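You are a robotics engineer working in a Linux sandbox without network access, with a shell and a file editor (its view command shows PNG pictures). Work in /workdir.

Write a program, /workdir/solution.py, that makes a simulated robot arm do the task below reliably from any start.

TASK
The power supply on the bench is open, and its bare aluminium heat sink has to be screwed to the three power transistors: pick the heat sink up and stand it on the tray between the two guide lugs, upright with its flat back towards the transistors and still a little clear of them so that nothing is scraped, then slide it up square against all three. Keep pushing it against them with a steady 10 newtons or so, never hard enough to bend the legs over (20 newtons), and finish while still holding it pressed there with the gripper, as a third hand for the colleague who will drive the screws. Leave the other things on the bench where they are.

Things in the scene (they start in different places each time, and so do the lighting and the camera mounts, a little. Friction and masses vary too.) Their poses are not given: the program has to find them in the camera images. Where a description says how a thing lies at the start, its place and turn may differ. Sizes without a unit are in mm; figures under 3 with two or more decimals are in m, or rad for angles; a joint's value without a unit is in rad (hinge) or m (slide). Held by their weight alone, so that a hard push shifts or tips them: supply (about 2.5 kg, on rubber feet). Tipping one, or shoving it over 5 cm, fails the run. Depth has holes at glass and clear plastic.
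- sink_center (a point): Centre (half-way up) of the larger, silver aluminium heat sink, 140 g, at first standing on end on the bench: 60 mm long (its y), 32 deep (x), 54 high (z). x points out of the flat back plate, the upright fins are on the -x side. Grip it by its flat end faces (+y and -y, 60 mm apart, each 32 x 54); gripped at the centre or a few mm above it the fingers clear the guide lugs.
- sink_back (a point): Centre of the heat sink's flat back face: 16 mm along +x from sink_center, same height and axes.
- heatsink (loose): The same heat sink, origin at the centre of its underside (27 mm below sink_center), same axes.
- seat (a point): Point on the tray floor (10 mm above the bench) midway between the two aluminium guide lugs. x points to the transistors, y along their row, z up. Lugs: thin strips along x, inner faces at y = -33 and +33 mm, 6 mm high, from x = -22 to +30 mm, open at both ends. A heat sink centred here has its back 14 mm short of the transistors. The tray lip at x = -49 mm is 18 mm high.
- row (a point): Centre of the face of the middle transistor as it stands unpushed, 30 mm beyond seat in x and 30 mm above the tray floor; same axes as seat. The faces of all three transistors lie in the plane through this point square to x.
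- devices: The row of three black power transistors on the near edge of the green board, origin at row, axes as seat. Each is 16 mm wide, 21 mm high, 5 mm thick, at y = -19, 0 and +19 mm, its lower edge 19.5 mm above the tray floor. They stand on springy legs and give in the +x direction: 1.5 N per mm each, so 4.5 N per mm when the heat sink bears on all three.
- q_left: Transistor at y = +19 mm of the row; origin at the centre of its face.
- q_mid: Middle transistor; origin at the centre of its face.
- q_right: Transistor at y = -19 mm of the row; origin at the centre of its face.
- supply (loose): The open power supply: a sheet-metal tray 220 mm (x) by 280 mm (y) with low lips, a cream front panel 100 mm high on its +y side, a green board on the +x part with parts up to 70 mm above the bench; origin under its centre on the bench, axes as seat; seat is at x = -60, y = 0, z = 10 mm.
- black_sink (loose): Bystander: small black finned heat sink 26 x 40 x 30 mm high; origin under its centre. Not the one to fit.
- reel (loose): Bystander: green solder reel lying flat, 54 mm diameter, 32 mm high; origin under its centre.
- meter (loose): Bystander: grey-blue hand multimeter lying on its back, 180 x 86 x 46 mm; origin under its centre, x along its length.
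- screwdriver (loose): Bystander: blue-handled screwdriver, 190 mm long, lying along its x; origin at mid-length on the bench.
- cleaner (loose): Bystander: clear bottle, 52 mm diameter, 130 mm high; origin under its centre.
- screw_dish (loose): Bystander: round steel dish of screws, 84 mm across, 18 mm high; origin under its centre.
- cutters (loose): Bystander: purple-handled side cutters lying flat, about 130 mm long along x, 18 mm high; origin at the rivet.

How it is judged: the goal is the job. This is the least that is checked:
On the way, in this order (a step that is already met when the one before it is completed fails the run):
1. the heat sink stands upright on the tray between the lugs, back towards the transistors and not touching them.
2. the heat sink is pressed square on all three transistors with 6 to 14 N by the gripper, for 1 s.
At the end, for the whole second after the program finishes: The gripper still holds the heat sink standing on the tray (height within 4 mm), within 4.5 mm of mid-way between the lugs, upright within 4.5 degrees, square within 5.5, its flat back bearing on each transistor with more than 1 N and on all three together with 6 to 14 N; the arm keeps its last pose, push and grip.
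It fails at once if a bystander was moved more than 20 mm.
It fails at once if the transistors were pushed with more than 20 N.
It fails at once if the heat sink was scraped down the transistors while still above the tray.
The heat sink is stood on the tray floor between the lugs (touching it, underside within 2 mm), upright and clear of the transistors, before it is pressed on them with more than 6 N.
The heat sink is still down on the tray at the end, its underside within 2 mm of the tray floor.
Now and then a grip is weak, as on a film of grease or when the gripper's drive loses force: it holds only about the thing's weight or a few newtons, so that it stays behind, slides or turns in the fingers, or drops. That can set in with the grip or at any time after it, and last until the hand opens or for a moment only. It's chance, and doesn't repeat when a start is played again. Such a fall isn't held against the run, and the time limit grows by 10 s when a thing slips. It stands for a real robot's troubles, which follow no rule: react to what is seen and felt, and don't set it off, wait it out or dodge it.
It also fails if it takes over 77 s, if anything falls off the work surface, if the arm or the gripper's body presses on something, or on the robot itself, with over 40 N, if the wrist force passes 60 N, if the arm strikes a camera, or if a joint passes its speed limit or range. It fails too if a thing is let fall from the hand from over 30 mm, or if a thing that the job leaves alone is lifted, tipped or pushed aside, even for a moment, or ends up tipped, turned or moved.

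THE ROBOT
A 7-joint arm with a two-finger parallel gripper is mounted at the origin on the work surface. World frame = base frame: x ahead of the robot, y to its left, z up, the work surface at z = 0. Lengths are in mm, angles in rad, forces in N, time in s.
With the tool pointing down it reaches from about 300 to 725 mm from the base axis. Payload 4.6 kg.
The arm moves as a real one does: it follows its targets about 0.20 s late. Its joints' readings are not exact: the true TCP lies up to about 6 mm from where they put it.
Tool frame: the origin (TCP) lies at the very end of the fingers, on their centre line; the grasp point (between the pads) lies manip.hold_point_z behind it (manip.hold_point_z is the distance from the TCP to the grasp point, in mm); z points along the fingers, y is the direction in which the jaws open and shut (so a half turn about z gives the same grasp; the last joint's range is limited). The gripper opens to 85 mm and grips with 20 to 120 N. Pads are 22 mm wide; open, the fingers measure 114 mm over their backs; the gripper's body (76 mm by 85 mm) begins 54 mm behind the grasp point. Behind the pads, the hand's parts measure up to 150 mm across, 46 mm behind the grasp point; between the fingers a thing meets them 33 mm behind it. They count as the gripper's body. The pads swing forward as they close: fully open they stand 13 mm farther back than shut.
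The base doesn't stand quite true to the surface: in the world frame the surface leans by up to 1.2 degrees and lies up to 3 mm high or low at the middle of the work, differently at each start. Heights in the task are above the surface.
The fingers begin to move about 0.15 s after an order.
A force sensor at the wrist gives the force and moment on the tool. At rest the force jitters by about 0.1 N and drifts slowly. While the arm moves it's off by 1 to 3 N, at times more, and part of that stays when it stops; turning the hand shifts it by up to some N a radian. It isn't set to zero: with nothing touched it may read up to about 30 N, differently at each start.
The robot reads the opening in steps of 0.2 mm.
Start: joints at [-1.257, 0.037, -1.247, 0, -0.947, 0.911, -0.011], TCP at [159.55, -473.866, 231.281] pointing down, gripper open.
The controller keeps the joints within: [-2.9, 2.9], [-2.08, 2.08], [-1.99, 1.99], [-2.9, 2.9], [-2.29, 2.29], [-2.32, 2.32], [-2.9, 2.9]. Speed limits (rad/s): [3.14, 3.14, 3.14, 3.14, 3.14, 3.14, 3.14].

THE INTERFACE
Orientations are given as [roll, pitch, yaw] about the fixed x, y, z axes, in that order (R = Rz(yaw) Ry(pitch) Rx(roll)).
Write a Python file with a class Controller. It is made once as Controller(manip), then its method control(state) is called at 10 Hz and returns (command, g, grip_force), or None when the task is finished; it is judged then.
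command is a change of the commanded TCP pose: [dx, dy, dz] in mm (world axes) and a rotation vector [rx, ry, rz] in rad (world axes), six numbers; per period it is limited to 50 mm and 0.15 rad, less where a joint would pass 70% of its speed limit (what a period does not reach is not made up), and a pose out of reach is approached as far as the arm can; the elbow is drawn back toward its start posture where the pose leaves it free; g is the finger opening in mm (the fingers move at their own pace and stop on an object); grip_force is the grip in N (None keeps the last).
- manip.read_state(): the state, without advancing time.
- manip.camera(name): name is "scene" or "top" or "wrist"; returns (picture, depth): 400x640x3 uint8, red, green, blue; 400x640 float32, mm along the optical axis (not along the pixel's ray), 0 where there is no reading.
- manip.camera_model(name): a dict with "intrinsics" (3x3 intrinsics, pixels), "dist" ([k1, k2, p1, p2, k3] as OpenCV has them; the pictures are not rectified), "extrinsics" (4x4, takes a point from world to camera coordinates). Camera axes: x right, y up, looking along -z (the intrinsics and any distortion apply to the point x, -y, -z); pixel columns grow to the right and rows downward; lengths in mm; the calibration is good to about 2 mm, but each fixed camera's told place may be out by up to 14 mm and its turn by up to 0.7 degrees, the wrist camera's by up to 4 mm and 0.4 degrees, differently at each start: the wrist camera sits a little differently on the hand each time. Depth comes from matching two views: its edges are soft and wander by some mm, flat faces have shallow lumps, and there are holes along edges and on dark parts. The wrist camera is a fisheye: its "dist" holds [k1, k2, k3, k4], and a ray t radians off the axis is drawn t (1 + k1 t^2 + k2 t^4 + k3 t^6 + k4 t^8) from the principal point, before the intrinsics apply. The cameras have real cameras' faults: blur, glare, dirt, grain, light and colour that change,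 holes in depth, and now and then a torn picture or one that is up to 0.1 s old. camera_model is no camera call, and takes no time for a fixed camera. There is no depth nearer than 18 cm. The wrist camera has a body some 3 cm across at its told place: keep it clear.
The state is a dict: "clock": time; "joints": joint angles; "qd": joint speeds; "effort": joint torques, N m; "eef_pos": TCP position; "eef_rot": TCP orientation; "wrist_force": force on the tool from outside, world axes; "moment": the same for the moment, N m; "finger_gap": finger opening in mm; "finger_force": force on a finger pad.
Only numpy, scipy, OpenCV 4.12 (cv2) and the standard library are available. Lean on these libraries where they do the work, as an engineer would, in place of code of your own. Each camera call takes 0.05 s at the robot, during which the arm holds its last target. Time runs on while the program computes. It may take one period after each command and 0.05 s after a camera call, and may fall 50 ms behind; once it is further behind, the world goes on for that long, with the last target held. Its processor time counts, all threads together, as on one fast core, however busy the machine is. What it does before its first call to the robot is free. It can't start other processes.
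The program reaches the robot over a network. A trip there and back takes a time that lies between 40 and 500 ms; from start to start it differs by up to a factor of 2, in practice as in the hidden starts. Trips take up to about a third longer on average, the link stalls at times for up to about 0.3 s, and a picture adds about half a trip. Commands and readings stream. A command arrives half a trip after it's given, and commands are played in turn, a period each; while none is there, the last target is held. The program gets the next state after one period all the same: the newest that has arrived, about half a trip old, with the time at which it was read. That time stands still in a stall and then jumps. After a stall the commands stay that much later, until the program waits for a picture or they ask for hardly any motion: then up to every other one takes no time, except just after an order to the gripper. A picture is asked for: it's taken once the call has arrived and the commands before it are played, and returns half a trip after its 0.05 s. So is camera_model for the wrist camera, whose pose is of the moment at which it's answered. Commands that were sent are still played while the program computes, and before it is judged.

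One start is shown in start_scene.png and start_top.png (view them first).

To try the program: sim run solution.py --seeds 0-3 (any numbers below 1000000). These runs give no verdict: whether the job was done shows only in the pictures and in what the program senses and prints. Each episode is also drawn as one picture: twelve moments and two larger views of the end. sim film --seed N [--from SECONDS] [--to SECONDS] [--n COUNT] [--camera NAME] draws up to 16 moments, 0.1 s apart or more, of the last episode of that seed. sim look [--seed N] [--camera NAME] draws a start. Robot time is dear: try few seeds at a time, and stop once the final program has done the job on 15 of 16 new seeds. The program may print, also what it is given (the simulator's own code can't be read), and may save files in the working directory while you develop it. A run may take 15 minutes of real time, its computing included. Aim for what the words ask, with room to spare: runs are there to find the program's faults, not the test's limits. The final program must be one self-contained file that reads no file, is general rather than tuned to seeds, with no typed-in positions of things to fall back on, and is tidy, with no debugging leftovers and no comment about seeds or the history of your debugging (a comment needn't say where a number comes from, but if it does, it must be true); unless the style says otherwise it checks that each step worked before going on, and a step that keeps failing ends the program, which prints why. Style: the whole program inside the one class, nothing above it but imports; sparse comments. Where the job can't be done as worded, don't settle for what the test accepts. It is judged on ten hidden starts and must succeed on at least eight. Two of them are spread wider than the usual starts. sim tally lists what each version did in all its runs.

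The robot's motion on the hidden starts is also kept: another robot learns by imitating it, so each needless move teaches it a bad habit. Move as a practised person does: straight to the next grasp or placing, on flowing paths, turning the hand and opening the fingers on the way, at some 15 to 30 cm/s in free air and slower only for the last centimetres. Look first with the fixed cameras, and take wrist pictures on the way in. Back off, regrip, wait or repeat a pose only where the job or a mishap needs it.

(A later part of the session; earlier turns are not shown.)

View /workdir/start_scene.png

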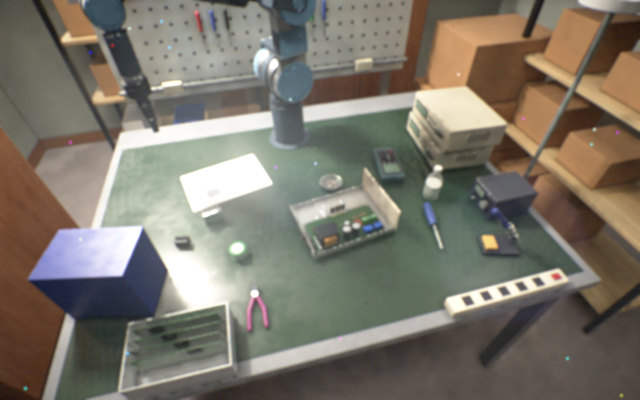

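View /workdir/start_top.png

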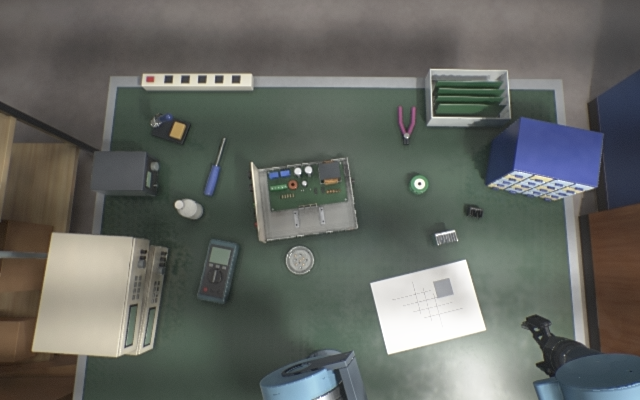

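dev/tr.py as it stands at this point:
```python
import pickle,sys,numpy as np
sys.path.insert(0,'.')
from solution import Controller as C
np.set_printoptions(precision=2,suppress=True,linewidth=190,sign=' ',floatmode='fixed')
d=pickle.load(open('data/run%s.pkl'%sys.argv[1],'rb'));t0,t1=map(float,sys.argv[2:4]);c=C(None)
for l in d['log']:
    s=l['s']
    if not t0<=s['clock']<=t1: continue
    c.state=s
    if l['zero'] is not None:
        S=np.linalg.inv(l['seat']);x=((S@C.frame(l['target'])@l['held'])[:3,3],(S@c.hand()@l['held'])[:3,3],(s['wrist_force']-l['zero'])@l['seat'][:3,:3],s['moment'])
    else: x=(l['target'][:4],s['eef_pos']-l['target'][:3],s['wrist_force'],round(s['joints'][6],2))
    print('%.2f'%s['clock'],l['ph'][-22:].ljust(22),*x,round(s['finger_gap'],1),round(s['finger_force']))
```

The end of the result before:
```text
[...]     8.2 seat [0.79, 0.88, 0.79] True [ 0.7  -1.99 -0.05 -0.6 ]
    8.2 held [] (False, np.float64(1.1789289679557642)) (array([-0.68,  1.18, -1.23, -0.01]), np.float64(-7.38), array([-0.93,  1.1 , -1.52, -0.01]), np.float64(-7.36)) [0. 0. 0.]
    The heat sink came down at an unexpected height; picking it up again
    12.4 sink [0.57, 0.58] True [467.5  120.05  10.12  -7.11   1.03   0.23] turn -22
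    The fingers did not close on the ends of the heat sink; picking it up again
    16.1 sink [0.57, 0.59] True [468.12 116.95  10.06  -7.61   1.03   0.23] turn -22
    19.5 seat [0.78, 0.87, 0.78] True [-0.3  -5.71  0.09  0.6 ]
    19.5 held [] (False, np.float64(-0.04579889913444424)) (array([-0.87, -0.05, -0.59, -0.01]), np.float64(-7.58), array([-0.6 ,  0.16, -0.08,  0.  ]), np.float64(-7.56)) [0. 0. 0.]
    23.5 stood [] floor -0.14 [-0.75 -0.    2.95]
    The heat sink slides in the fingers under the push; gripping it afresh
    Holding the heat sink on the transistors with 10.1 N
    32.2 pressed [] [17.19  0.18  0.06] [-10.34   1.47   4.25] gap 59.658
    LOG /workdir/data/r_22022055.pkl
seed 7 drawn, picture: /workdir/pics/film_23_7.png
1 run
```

```bash
cd /workdir; python3 dev/tr.py 7 13.3 15 | cut -c1-135; python3 dev/tr.py 7 23.3 33 | cut -c1-135; python3 dev/tr.py 9 15.5 20 | cut -c1-135; sim tally | tail -22
```

View /workdir/pics/film_23_7.png

```text
13.31 pick/move              [ 3.79 -3.03  2.10] [ 3.54 -2.87 48.07] [ 0.86 -0.78  0.65] [-0.33 -0.10 -0.20] 76.0 0
13.42 pick/move              [ 3.79 -3.03 -0.48] [ 3.75 -3.15 32.87] [-0.39 -0.47  1.13] [-0.32 -0.10 -0.18] 76.0 0
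13.51 pick/grip/settle/until [ 3.79 -3.03 -0.48] [ 3.94 -3.26 21.88] [-0.28 -0.21  1.14] [-0.32 -0.10 -0.18] 76.0 0
13.62 pick/grip/settle/until [ 3.79 -3.03 -0.48] [ 3.98 -3.44 10.98] [-0.04  0.15  0.96] [-0.32 -0.11 -0.19] 76.0 0
13.69 pick/grip/settle/until [ 3.79 -3.03 -0.48] [ 3.99 -3.51  6.63] [-0.18 -0.45  1.06] [-0.33 -0.10 -0.18] 76.0 0
13.82 pick/grip/until        [ 3.79 -3.03 -0.48] [ 3.97 -3.43  2.00] [ 0.05 -0.22  1.65] [-0.33 -0.11 -0.18] 76.0 0
13.89 pick/grip/until        [ 3.79 -3.03 -0.48] [ 3.99 -3.33  0.89] [-0.09 -0.12  1.26] [-0.32 -0.10 -0.19] 76.0 0
14.02 pick/grip/until        [ 3.79 -3.03 -0.48] [ 4.00 -3.20  0.16] [-0.07 -0.26  1.37] [-0.32 -0.10 -0.19] 76.0 0
14.12 pick/grip/until        [ 3.79 -3.03 -0.48] [ 3.95 -3.17 -0.08] [-0.13  0.16  1.43] [-0.32 -0.10 -0.18] 73.7 0
14.22 pick/grip/until        [ 3.79 -3.03 -0.48] [ 4.08 -3.06 -0.00] [-4.20 -3.82 27.68] [-0.18  0.69 -0.02] 62.3 36
14.32 pick/grip/until        [ 3.79 -3.03 -0.48] [ 4.13 -3.05  0.04] [-4.32 -3.99 25.09] [-0.21  0.66 -0.06] 62.3 37
14.41 pick/grip/until        [ 3.79 -3.03 -0.48] [ 4.12 -3.04  0.03] [-4.17 -4.26 25.00] [-0.24  0.70 -0.03] 62.3 37
14.51 pick/grip/until        [ 3.79 -3.03 -0.48] [ 4.13 -3.03  0.03] [-4.54 -4.48 24.77] [-0.27  0.80 -0.03] 62.3 37
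14.62 pick/grip/until        [ 3.79 -3.03 -0.48] [ 4.23 -3.01  0.06] [-3.64 -4.27 24.23] [-0.28  0.63 -0.05] 62.3 37
14.72 pick/look_at_sink/move [ 3.14 -3.08  3.65] [ 3.88 -3.03  0.00] [-4.50 -4.61 24.30] [-0.32  0.75 -0.04] 62.3 37
14.82 pick/look_at_sink/move [ 2.47 -3.09 14.43] [ 3.92 -3.03  0.01] [-3.75 -4.45 23.97] [-0.32  0.64 -0.05] 62.3 37
14.92 pick/look_at_sink/move [ 1.39 -3.11 31.85] [ 3.99 -2.99  0.03] [-4.01 -4.53 23.11] [-0.36  0.72 -0.06] 62.3 37
23.33 stand/stand            [ 4.00 -0.00 -0.96] [ 4.05 -0.16  0.24] [ 0.09 -0.32 -0.45] [-0.33 -0.11 -0.19] 59.7 36
23.44 stand/stand            [ 4.00  0.00 -1.22] [ 4.06 -0.16 -0.02] [-0.11 -0.31 -0.27] [-0.33 -0.11 -0.18] 59.7 36
23.53 press/press            [ 5.29 -0.00 -0.14] [ 4.09 -0.13 -0.14] [-0.75 -0.00  2.95] [-0.45  0.02 -0.19] 59.7 35
23.62 press/press            [ 6.49  0.00 -0.14] [ 4.20 -0.10 -0.22] [-0.62 -0.22  4.34] [-0.50  0.03 -0.21] 59.7 35
23.73 press/press            [ 7.69  0.00 -0.14] [ 4.25 -0.09 -0.47] [-0.32 -0.44  4.66] [-0.54 -0.03 -0.19] 59.7 35
23.83 press/press            [ 8.89  0.00 -0.14] [ 4.22 -0.10 -0.79] [-0.36 -0.15  4.77] [-0.49 -0.08 -0.20] 59.7 35
23.93 press/press            [10.09  0.00 -0.14] [ 4.46 -0.03 -1.06] [-0.75 -0.50  3.33] [-0.46  0.01 -0.19] 59.7 35
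24.03 press/press            [11.29  0.00 -0.14] [ 5.33  0.10 -0.87] [-0.37 -0.31 -0.18] [-0.33 -0.10 -0.18] 59.7 35
24.13 press/press            [12.49  0.00 -0.14] [ 6.62  0.10 -0.55] [ 0.16 -0.29 -0.41] [-0.33 -0.11 -0.19] 59.7 35
24.24 press/press            [13.69 -0.00 -0.17] [ 8.08 -0.01 -0.30] [-0.11 -0.15  0.12] [-0.32 -0.11 -0.19] 59.7 35
24.32 press/press            [14.09 -0.00 -0.20] [ 9.06 -0.06 -0.19] [-0.18  0.02  0.42] [-0.33 -0.11 -0.18] 59.7 35
24.43 press/press            [14.48  0.00 -0.24] [10.45 -0.10 -0.08] [-0.38 -0.21 -0.28] [-0.33 -0.11 -0.19] 59.7 35
24.54 press/press            [14.88  0.00 -0.27] [11.89 -0.13 -0.03] [-0.11 -0.28 -0.15] [-0.32 -0.10 -0.19] 59.7 35
24.63 press/press            [15.28  0.00 -0.31] [12.91 -0.15 -0.03] [-0.45 -0.00 -0.08] [-0.34 -0.11 -0.19] 59.7 35
24.73 press/press            [15.68 -0.00 -0.35] [13.63 -0.16 -0.04] [-0.23 -0.20 -0.16] [-0.32 -0.11 -0.18] 59.7 35
24.84 press/press            [16.08  0.00 -0.38] [14.23 -0.16 -0.08] [-0.24  0.02 -0.21] [-0.33 -0.10 -0.18] 59.7 35
24.94 press/press            [16.48  0.00 -0.42] [14.69 -0.16 -0.10] [ 0.14  0.19 -0.34] [-0.33 -0.12 -0.20] 59.7 35
25.02 press/press            [16.88  0.00 -0.46] [15.02 -0.16 -0.13] [-0.18 -0.11  0.02] [-0.33 -0.08 -0.19] 59.7 35
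25.12 press/press            [17.23  0.00 -0.49] [15.29 -0.20 -0.20] [-1.40 -0.13  0.03] [-0.29  0.08 -0.19] 59.7 35
25.23 press/press            [17.55  0.00 -0.52] [15.54 -0.25 -0.30] [-2.43  0.00  0.37] [-0.26  0.26 -0.20] 59.7 35
25.33 press/press            [17.85  0.00 -0.56] [15.90 -0.26 -0.36] [-2.69  0.13  0.22] [-0.29  0.34 -0.20] 59.7 35
25.43 press/press            [18.17  0.00 -0.59] [16.48 -0.20 -0.35] [-2.39 -0.35  0.40] [-0.29  0.31 -0.19] 59.7 35
25.54 press/press            [18.47 -0.00 -0.61] [16.97 -0.18 -0.36] [-2.74 -0.24  0.75] [-0.28  0.30 -0.20] 59.7 34
25.62 press/press            [18.79  0.00 -0.63] [17.30 -0.17 -0.37] [-2.41  0.03  0.78] [-0.30  0.31 -0.19] 59.7 34
25.74 press/press            [19.09  0.00 -0.65] [17.72 -0.16 -0.34] [-2.84 -0.28  1.69] [-0.34  0.35 -0.20] 59.7 34
25.83 press/press            [19.38  0.00 -0.66] [18.05 -0.16 -0.34] [-2.91 -0.39  1.51] [-0.36  0.36 -0.20] 59.7 34
25.94 press/press            [19.68  0.00 -0.67] [18.40 -0.15 -0.38] [-2.93 -0.27  1.96] [-0.39  0.36 -0.19] 59.7 34
26.03 press/press            [19.98  0.00 -0.68] [18.69 -0.15 -0.41] [-2.72 -0.11  1.90] [-0.39  0.36 -0.20] 59.7 33
26.13 press/press            [20.29 -0.00 -0.68] [18.96 -0.17 -0.46] [-2.68 -0.46  1.83] [-0.38  0.35 -0.19] 59.7 34
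26.24 press/press            [20.58 -0.00 -0.69] [19.26 -0.15 -0.47] [-2.99 -0.03  1.84] [-0.35  0.38 -0.20] 59.7 36
26.32 s/regrip/release/until [20.58 -0.00 -0.69] [19.48 -0.15 -0.50] [-2.89 -0.15  1.76] [-0.35  0.38 -0.20] 59.7 36
26.43 s/regrip/release/until [20.58 -0.00 -0.69] [19.81 -0.15 -0.52] [-2.93  0.06  1.90] [-0.33  0.37 -0.19] 59.7 36
26.53 s/regrip/release/until [20.58 -0.00 -0.69] [20.15 -0.15 -0.52] [-3.06 -0.11  1.50] [-0.32  0.38 -0.19] 59.7 36
26.64 s/regrip/release/until [20.58 -0.00 -0.69] [20.41 -0.16 -0.54] [-2.83 -0.18  1.88] [-0.32  0.38 -0.20] 59.7 36
26.72 s/regrip/release/until [20.58 -0.00 -0.69] [20.85 -0.08 -0.43] [-0.24 -0.21  1.62] [-0.33 -0.11 -0.18] 66.7 0
26.82 ress/press/regrip/move [17.62 -0.00 -0.55] [21.08 -0.02 -0.33] [-0.23  0.34  1.31] [-0.33 -0.09 -0.19] 76.0 0
26.91 ress/press/regrip/move [14.67  0.00 -0.40] [21.05 -0.04 -0.39] [-0.24  0.19  1.41] [-0.33 -0.09 -0.19] 76.0 0
27.04 ss/regrip/settle/until [14.67  0.00 -0.40] [21.02 -0.05 -0.43] [-0.17 -0.03  1.29] [-0.32 -0.10 -0.18] 76.0 0
27.12 ss/regrip/settle/until [14.67  0.00 -0.40] [21.03 -0.05 -0.37] [ 0.30 -0.21  1.68] [-0.32 -0.11 -0.18] 76.0 0
27.23 ss/regrip/settle/until [14.67  0.00 -0.40] [19.57 -0.43 -0.13] [ 0.56 -0.20  1.27] [-0.33 -0.11 -0.18] 76.0 0
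27.32 ss/regrip/settle/until [14.67  0.00 -0.40] [17.36 -0.58 -0.14] [ 0.04 -0.18  1.31] [-0.33 -0.10 -0.19] 76.0 0
27.42 ress/regrip/grip/until [14.67  0.00 -0.40] [15.87 -0.43 -0.14] [-0.01  0.02  1.40] [-0.32 -0.09 -0.19] 76.0 0
27.52 ress/regrip/grip/until [14.67  0.00 -0.40] [15.22 -0.29 -0.17] [ 0.04  0.10  1.37] [-0.32 -0.09 -0.19] 76.0 0
27.63 ress/regrip/grip/until [14.67  0.00 -0.40] [14.93 -0.20 -0.20] [-0.02  0.35  1.42] [-0.32 -0.09 -0.20] 76.0 0
27.74 ress/regrip/grip/until [14.67  0.00 -0.40] [14.82 -0.17 -0.23] [-0.16  0.03  1.51] [-0.33 -0.09 -0.18] 76.0 0
27.84 ress/regrip/grip/until [14.67  0.00 -0.40] [14.74 -0.15 -0.25] [-0.03  0.04  1.42] [-0.32 -0.10 -0.19] 65.5 0
27.86 ress/regrip/grip/until [14.67  0.00 -0.40] [14.76 -0.15 -0.23] [ 0.04 -0.04  1.58] [-0.33 -0.10 -0.18] 63.2 0
28.04 press/press            [15.40 -0.00 -0.00] [15.00 -0.10 -0.00] [-0.12 -0.67  5.36] [-0.58 -0.03 -0.18] 59.7 42
28.12 press/press            [15.80 -0.00 -0.00] [14.98 -0.10 -0.02] [-0.16 -0.61  5.61] [-0.59 -0.03 -0.19] 59.7 42
28.24 press/press            [16.20 -0.00 -0.00] [14.97 -0.11 -0.01] [-0.11 -0.74  5.65] [-0.58 -0.03 -0.19] 59.7 42
28.33 press/press            [16.60 -0.00 -0.00] [14.95 -0.11 -0.01] [-0.19 -0.75  5.59] [-0.58 -0.04 -0.19] 59.7 42
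28.43 press/press            [17.00 -0.00 -0.00] [14.98 -0.12 -0.01] [-0.29 -0.73  5.63] [-0.58 -0.02 -0.18] 59.7 42
28.52 press/press            [17.35 -0.00 -0.00] [15.04 -0.06 -0.03] [-1.56 -0.64  9.63] [-0.62  0.22 -0.21] 59.7 42
28.64 press/press            [17.68 -0.00 -0.00] [15.36  0.02 -0.03] [-1.98 -0.65 10.06] [-0.62  0.32 -0.19] 59.7 42
28.73 press/press            [17.97 -0.00  0.08] [15.51  0.10 -0.03] [-3.13 -0.73 11.16] [-0.64  0.45 -0.19] 59.7 42
28.83 press/press            [ 18.23   0.00   0.16] [15.62  0.13 -0.05] [-3.70 -0.66 11.75] [-0.63  0.54 -0.20] 59.7 42
28.93 press/press            [ 18.46   0.00   0.24] [15.80  0.20 -0.05] [-4.62 -1.25 12.98] [-0.62  0.68 -0.18] 59.7 43
29.03 press/press            [18.65 -0.00  0.32] [15.97  0.23 -0.06] [-5.54 -0.90 13.61] [-0.49  0.84 -0.18] 59.7 43
29.12 press/press            [18.80 -0.00  0.40] [16.12  0.25 -0.04] [-6.53 -0.44 13.39] [-0.39  0.95 -0.19] 59.7 43
29.24 press/press            [ 18.92   0.00   0.48] [16.28  0.22 -0.04] [-7.22  0.11 12.88] [-0.25  1.03 -0.16] 59.7 43
29.33 press/press            [19.03 -0.00  0.56] [16.39  0.23 -0.03] [-7.78  0.15 12.33] [-0.24  1.09 -0.17] 59.7 43
29.43 press/press            [19.13 -0.00  0.64] [16.48  0.22 -0.02] [-7.62  0.05 11.92] [-0.20  1.12 -0.17] 59.7 43
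29.54 press/press            [19.23 -0.00  0.72] [16.54  0.20 -0.02] [-7.98  0.27 10.82] [-0.15  1.15 -0.16] 59.7 42
29.63 press/press            [19.31 -0.00  0.80] [16.58  0.19 -0.02] [-8.18  0.50 10.10] [-0.13  1.16 -0.16] 59.7 42
29.73 press/press            [19.39 -0.00  0.87] [ 16.63   0.20   0.01] [-8.21  0.66  9.08] [-0.10  1.17 -0.16] 59.7 42
29.84 press/press            [19.48 -0.00  0.93] [ 16.64   0.21   0.01] [-8.14  0.94  8.04] [-0.06  1.16 -0.15] 59.7 42
29.93 press/press            [19.56 -0.00  0.97] [ 16.70   0.20   0.03] [-8.22  1.01  7.13] [-0.02  1.15 -0.16] 59.7 42
30.02 press/press            [ 19.65   0.00   1.00] [ 16.68   0.20   0.02] [-8.15  1.06  6.26] [ 0.00  1.15 -0.15] 59.7 42
30.13 press/press            [ 19.73   0.00   1.02] [ 16.71   0.20   0.03] [-8.17  1.35  5.25] [ 0.03  1.14 -0.15] 59.7 42
30.24 press/press            [ 19.83   0.00   1.03] [ 16.74   0.20   0.05] [-8.04  1.34  4.76] [ 0.06  1.14 -0.14] 59.7 42
30.32 press/press            [ 19.91   0.00   1.04] [ 16.75   0.19   0.04] [-8.18  1.28  4.56] [ 0.07  1.16 -0.15] 59.7 42
30.43 press/press            [19.99 -0.00  1.04] [ 16.78   0.18   0.04] [-8.29  1.27  4.14] [ 0.08  1.18 -0.15] 59.7 42
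30.52 press/press            [20.07 -0.00  1.04] [ 16.84   0.20   0.07] [-8.40  1.68  3.95] [ 0.09  1.20 -0.14] 59.7 42
30.64 press/press            [20.13 -0.00  1.04] [ 16.88   0.18   0.06] [-8.72  1.53  3.91] [ 0.11  1.24 -0.14] 59.7 42
30.74 press/press            [20.19 -0.00  1.05] [ 16.91   0.19   0.06] [-8.80  1.63  4.34] [ 0.11  1.26 -0.14] 59.7 42
30.84 press/press            [20.24 -0.00  1.05] [ 16.95   0.19   0.06] [-9.10  1.39  4.37] [ 0.11  1.30 -0.15] 59.7 42
30.93 press/press            [20.27 -0.00  1.06] [ 17.00   0.19   0.06] [-9.39  1.46  4.43] [ 0.11  1.33 -0.14] 59.7 42
31.04 press/press            [ 20.31   0.00   1.06] [ 17.05   0.18   0.06] [-9.51  1.73  4.47] [ 0.12  1.34 -0.14] 59.7 42
31.13 press/press            [20.34 -0.00  1.08] [ 17.07   0.17   0.06] [-9.36  1.55  4.81] [ 0.14  1.39 -0.14] 59.7 42
31.23 press/press            [20.36 -0.00  1.09] [ 17.10   0.18   0.06] [-9.88  1.44  4.79] [ 0.14  1.42 -0.14] 59.7 42
31.31 press/press            [ 20.37   0.00   1.10] [ 17.11   0.18   0.06] [-9.91  1.57  4.90] [ 0.14  1.42 -0.14] 59.7 42
31.43 press/press            [20.39 -0.00  1.11] [ 17.15   0.18   0.05] [-10.04   1.42   4.82] [ 0.15  1.44 -0.14] 59.7 42
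31.52 press/press            [20.40 -0.00  1.12] [ 17.15   0.17   0.06] [-9.85  1.46  4.81] [ 0.15  1.45 -0.14] 59.7 42
31.64 press/press            [ 20.41   0.00   1.13] [ 17.15   0.18   0.05] [-10.01   1.73   4.93] [ 0.16  1.47 -0.14] 59.7 42
31.73 press/press            [ 20.43   0.00   1.14] [ 17.14   0.16   0.04] [-9.89  1.63  4.70] [ 0.15  1.45 -0.13] 59.7 42
31.83 press/press            [20.44 -0.00  1.15] [ 17.20   0.18   0.07] [-10.17   1.52   4.45] [ 0.14  1.46 -0.15] 59.7 42
31.93 press/press            [20.45 -0.00  1.16] [ 17.19   0.16   0.06] [-10.06   1.52   4.44] [ 0.15  1.47 -0.14] 59.7 42
32.02 press/press            [ 20.45   0.00   1.16] [ 17.20   0.17   0.07] [-10.25   1.57   4.54] [ 0.15  1.49 -0.13] 59.7 42
32.14 press/press            [20.46 -0.00  1.16] [ 17.20   0.17   0.06] [-10.06   1.62   4.05] [ 0.17  1.43 -0.13] 59.7 42
32.22                        [20.46 -0.00  1.16] [ 17.19   0.18   0.06] [-10.34   1.47   4.25] [ 0.15  1.48 -0.15] 59.7 42
15.59 tand/regrip/grip/until [-16.04  -0.00  -9.22] [-15.89  -0.37  -8.92] [-0.03 -0.01  1.40] [-0.10 -0.25  0.16] 76.0 0
15.68 tand/regrip/grip/until [-16.04  -0.00  -9.22] [-16.07  -0.27  -9.01] [ 0.21 -0.03  1.13] [-0.09 -0.25  0.16] 76.0 0
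15.78 tand/regrip/grip/until [-16.04  -0.00  -9.22] [-16.10  -0.25  -8.99] [ 0.03 -0.04  1.24] [-0.10 -0.24  0.16] 76.0 0
15.89 tand/regrip/grip/until [-16.04  -0.00  -9.22] [-16.10  -0.22  -9.02] [ 0.22 -0.11  1.37] [-0.09 -0.24  0.17] 76.0 0
15.98 tand/regrip/grip/until [-16.04  -0.00  -9.22] [-16.05  -0.19  -9.02] [ 0.27  0.04  1.19] [-0.10 -0.25  0.16] 70.3 0
16.07 press/press            [-2.80  0.00  0.00] [-4.00 -0.18  0.00] [ 0.19 -0.25  5.58] [-0.08 -0.19  0.17] 59.7 42
16.18 press/press            [-1.60 -0.00  0.00] [-3.95 -0.19  0.04] [ 0.36 -0.45  4.30] [-0.06 -0.28  0.17] 59.7 43
16.28 press/press            [-0.40 -0.00  0.00] [-3.95 -0.18  0.03] [-0.46 -0.40  5.51] [-0.08 -0.18  0.16] 59.7 43
16.38 press/press            [ 0.80 -0.00  0.00] [-3.89 -0.18  0.03] [-1.18 -0.13  6.23] [-0.08 -0.04  0.17] 59.7 43
16.48 press/press            [ 2.00 -0.00  0.00] [-3.44 -0.18  0.03] [-0.91  0.01  5.45] [-0.07 -0.09  0.16] 59.7 43
16.57 press/press            [ 3.20 -0.00  0.00] [-2.85 -0.18  0.04] [-1.08 -0.22  4.53] [-0.09 -0.10  0.18] 59.7 43
16.67 press/press            [ 4.39 -0.00  0.00] [-1.74 -0.17  0.04] [-0.70 -0.30  3.75] [-0.06 -0.13  0.17] 59.7 43
16.78 press/press            [ 5.59  0.00  0.00] [-0.39 -0.16  0.03] [-1.04 -0.18  3.49] [-0.06 -0.13  0.17] 59.7 43
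16.88 press/press            [ 6.79  0.00  0.00] [ 0.83 -0.17  0.03] [-0.49 -0.32  2.77] [-0.07 -0.14  0.16] 59.7 43
16.98 press/press            [ 7.99  0.00 -0.00] [ 1.94 -0.12  0.06] [-0.62 -0.40  2.16] [-0.09 -0.16  0.17] 59.7 43
17.07 press/press            [ 9.19  0.00 -0.02] [ 3.15 -0.11  0.07] [-0.60 -0.36  1.66] [-0.09 -0.16  0.17] 59.7 43
17.19 press/press            [10.39 -0.00 -0.03] [ 4.54 -0.11  0.05] [-0.67  0.12  1.58] [-0.09 -0.18  0.17] 59.7 43
17.28 press/press            [11.59  0.00 -0.05] [ 5.67 -0.12  0.08] [-0.39 -0.42  0.70] [-0.10 -0.20  0.17] 59.7 43
17.37 press/press            [12.79  0.00 -0.08] [ 6.66 -0.10  0.07] [-0.30 -0.53  0.52] [-0.08 -0.19  0.17] 59.7 43
17.47 press/press            [13.99 -0.00 -0.11] [ 7.86 -0.12  0.07] [-0.02 -0.23  0.74] [-0.09 -0.21  0.17] 59.7 43
17.59 press/press            [14.39  0.00 -0.14] [ 9.38 -0.10  0.07] [-0.20 -0.28  0.13] [-0.09 -0.22  0.17] 59.7 43
17.68 press/press            [14.79 -0.00 -0.17] [10.51 -0.10  0.07] [-0.18 -0.35  0.30] [-0.08 -0.22  0.16] 59.7 43
17.77 press/press            [15.19 -0.00 -0.20] [11.62 -0.11  0.08] [-0.35 -0.62  0.72] [-0.08 -0.21  0.18] 59.7 43
17.89 press/press            [15.54 -0.00 -0.21] [12.94 -0.12  0.07] [-1.56 -0.23  1.36] [-0.10 -0.03  0.19] 59.7 43
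17.98 press/press            [15.81 -0.00 -0.21] [13.37 -0.11  0.06] [-3.63 -0.00  4.29] [-0.19  0.33  0.20] 59.7 43
18.09 press/press            [15.97 -0.00 -0.17] [13.80 -0.09  0.05] [-6.15 -0.45  6.64] [-0.27  0.71  0.20] 59.7 43
18.16 press/press            [16.09 -0.00 -0.12] [14.02 -0.10  0.04] [-7.37 -0.43  7.69] [-0.31  0.88  0.22] 59.7 43
18.28 press/press            [16.16  0.00 -0.04] [14.31 -0.10  0.05] [-8.56 -0.54  9.48] [-0.38  1.12  0.20] 59.7 43
18.38 press/press            [16.18 -0.00  0.04] [14.47 -0.09  0.04] [-9.71 -0.51 10.55] [-0.41  1.28  0.21] 59.7 43
18.47 press/press            [16.19 -0.00  0.12] [14.60 -0.10  0.04] [-10.12  -0.71  10.78] [-0.42  1.34  0.22] 59.7 43
18.57 press/press            [ 16.18   0.00   0.20] [14.67 -0.09  0.05] [-10.43  -0.68  10.48] [-0.43  1.42  0.22] 59.7 43
18.67 press/press            [16.17 -0.00  0.28] [14.75 -0.10  0.04] [-10.63  -0.73   9.63] [-0.44  1.45  0.22] 59.7 44
18.77 press/press            [ 16.15   0.00   0.35] [14.78 -0.10  0.03] [-10.76  -0.76   9.05] [-0.44  1.46  0.22] 59.7 44
18.89 press/press            [16.14 -0.00  0.40] [14.82 -0.12  0.07] [-10.64  -0.70   7.80] [-0.45  1.46  0.23] 59.7 44
18.99 press/press            [16.12 -0.00  0.44] [14.85 -0.09  0.08] [-10.83  -0.51   6.77] [-0.45  1.45  0.23] 59.7 43
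19.09 press/press            [ 16.10   0.00   0.47] [14.85 -0.11  0.06] [-10.60  -0.84   6.04] [-0.44  1.46  0.22] 59.7 43
19.19 press/press            [ 16.10   0.00   0.48] [14.85 -0.10  0.07] [-10.47  -0.89   5.06] [-0.43  1.45  0.22] 59.7 43
19.28 press/press            [16.10 -0.00  0.49] [14.87 -0.10  0.08] [-10.36  -0.72   4.72] [-0.44  1.43  0.22] 59.7 43
19.38 press/press            [ 16.10   0.00   0.50] [14.84 -0.10  0.07] [-10.30  -0.81   4.32] [-0.43  1.45  0.22] 59.7 43
19.48 press/press            [16.09 -0.00  0.50] [14.86 -0.10  0.09] [-10.35  -0.81   3.92] [-0.44  1.43  0.23] 59.7 43
19.58 press/press            [16.10 -0.00  0.50] [14.87 -0.12  0.08] [-10.03  -0.87   3.29] [-0.44  1.39  0.22] 59.7 43
19.68                        [16.10 -0.00  0.50] [14.84 -0.09  0.09] [-9.41 -0.85  2.32] [-0.42  1.27  0.22] 59.7 43
versions 1-1: 1 runs
version 2, dev/probe0.py: 5 runs, on seeds 2,6-7,9,11; peak wrist force 0 N, highest fall 0 mm, largest shift of a thing to be left alone 0 mm
version 3, dev/p1.py: 1 runs, on seeds 2; peak wrist force 12 N, highest fall 0 mm, largest shift of a thing to be left alone 0 mm
version 4, dev/run.py: 1 runs, on seeds 3; peak wrist force 18 N, highest fall 0 mm, largest shift of a thing to be left alone 0 mm
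version 5, dev/run.py: 4 runs, on seeds 11,39,48,57; peak wrist force 42 N, highest fall 0 mm, largest shift of a thing to be left alone 0 mm
version 6, dev/probe1.py: 1 runs, on seeds 39; peak wrist force 0 N, highest fall 0 mm, largest shift of a thing to be left alone 0 mm
version 7, dev/run.py: 4 runs, on seeds 21,31,39,51; peak wrist force 18 N, highest fall 0 mm, largest shift of a thing to be left alone 0 mm
version 8, dev/run.py: 1 runs, on seeds 51; peak wrist force 13 N, highest fall 0 mm, largest shift of a thing to be left alone 0 mm
version 9, dev/run.py: 1 runs, on seeds 6; peak wrist force 18 N, highest fall 0 mm, largest shift of a thing to be left alone 0 mm
version 10, dev/run.py: 1 runs, on seeds 9; peak wrist force 16 N, highest fall 0 mm, largest shift of a thing to be left alone 0 mm
version 11, dev/run.py: 1 runs, on seeds 51; peak wrist force 15 N, highest fall 0 mm, largest shift of a thing to be left alone 0 mm
version 12, dev/run.py: 1 runs, on seeds 9; peak wrist force 14 N, highest fall 0 mm, largest shift of a thing to be left alone 0 mm
version 13, dev/run.py: 1 runs, on seeds 7; peak wrist force 24 N, highest fall 0 mm, largest shift of a thing to be left alone 0 mm
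The program as it stands hasn't run.
```

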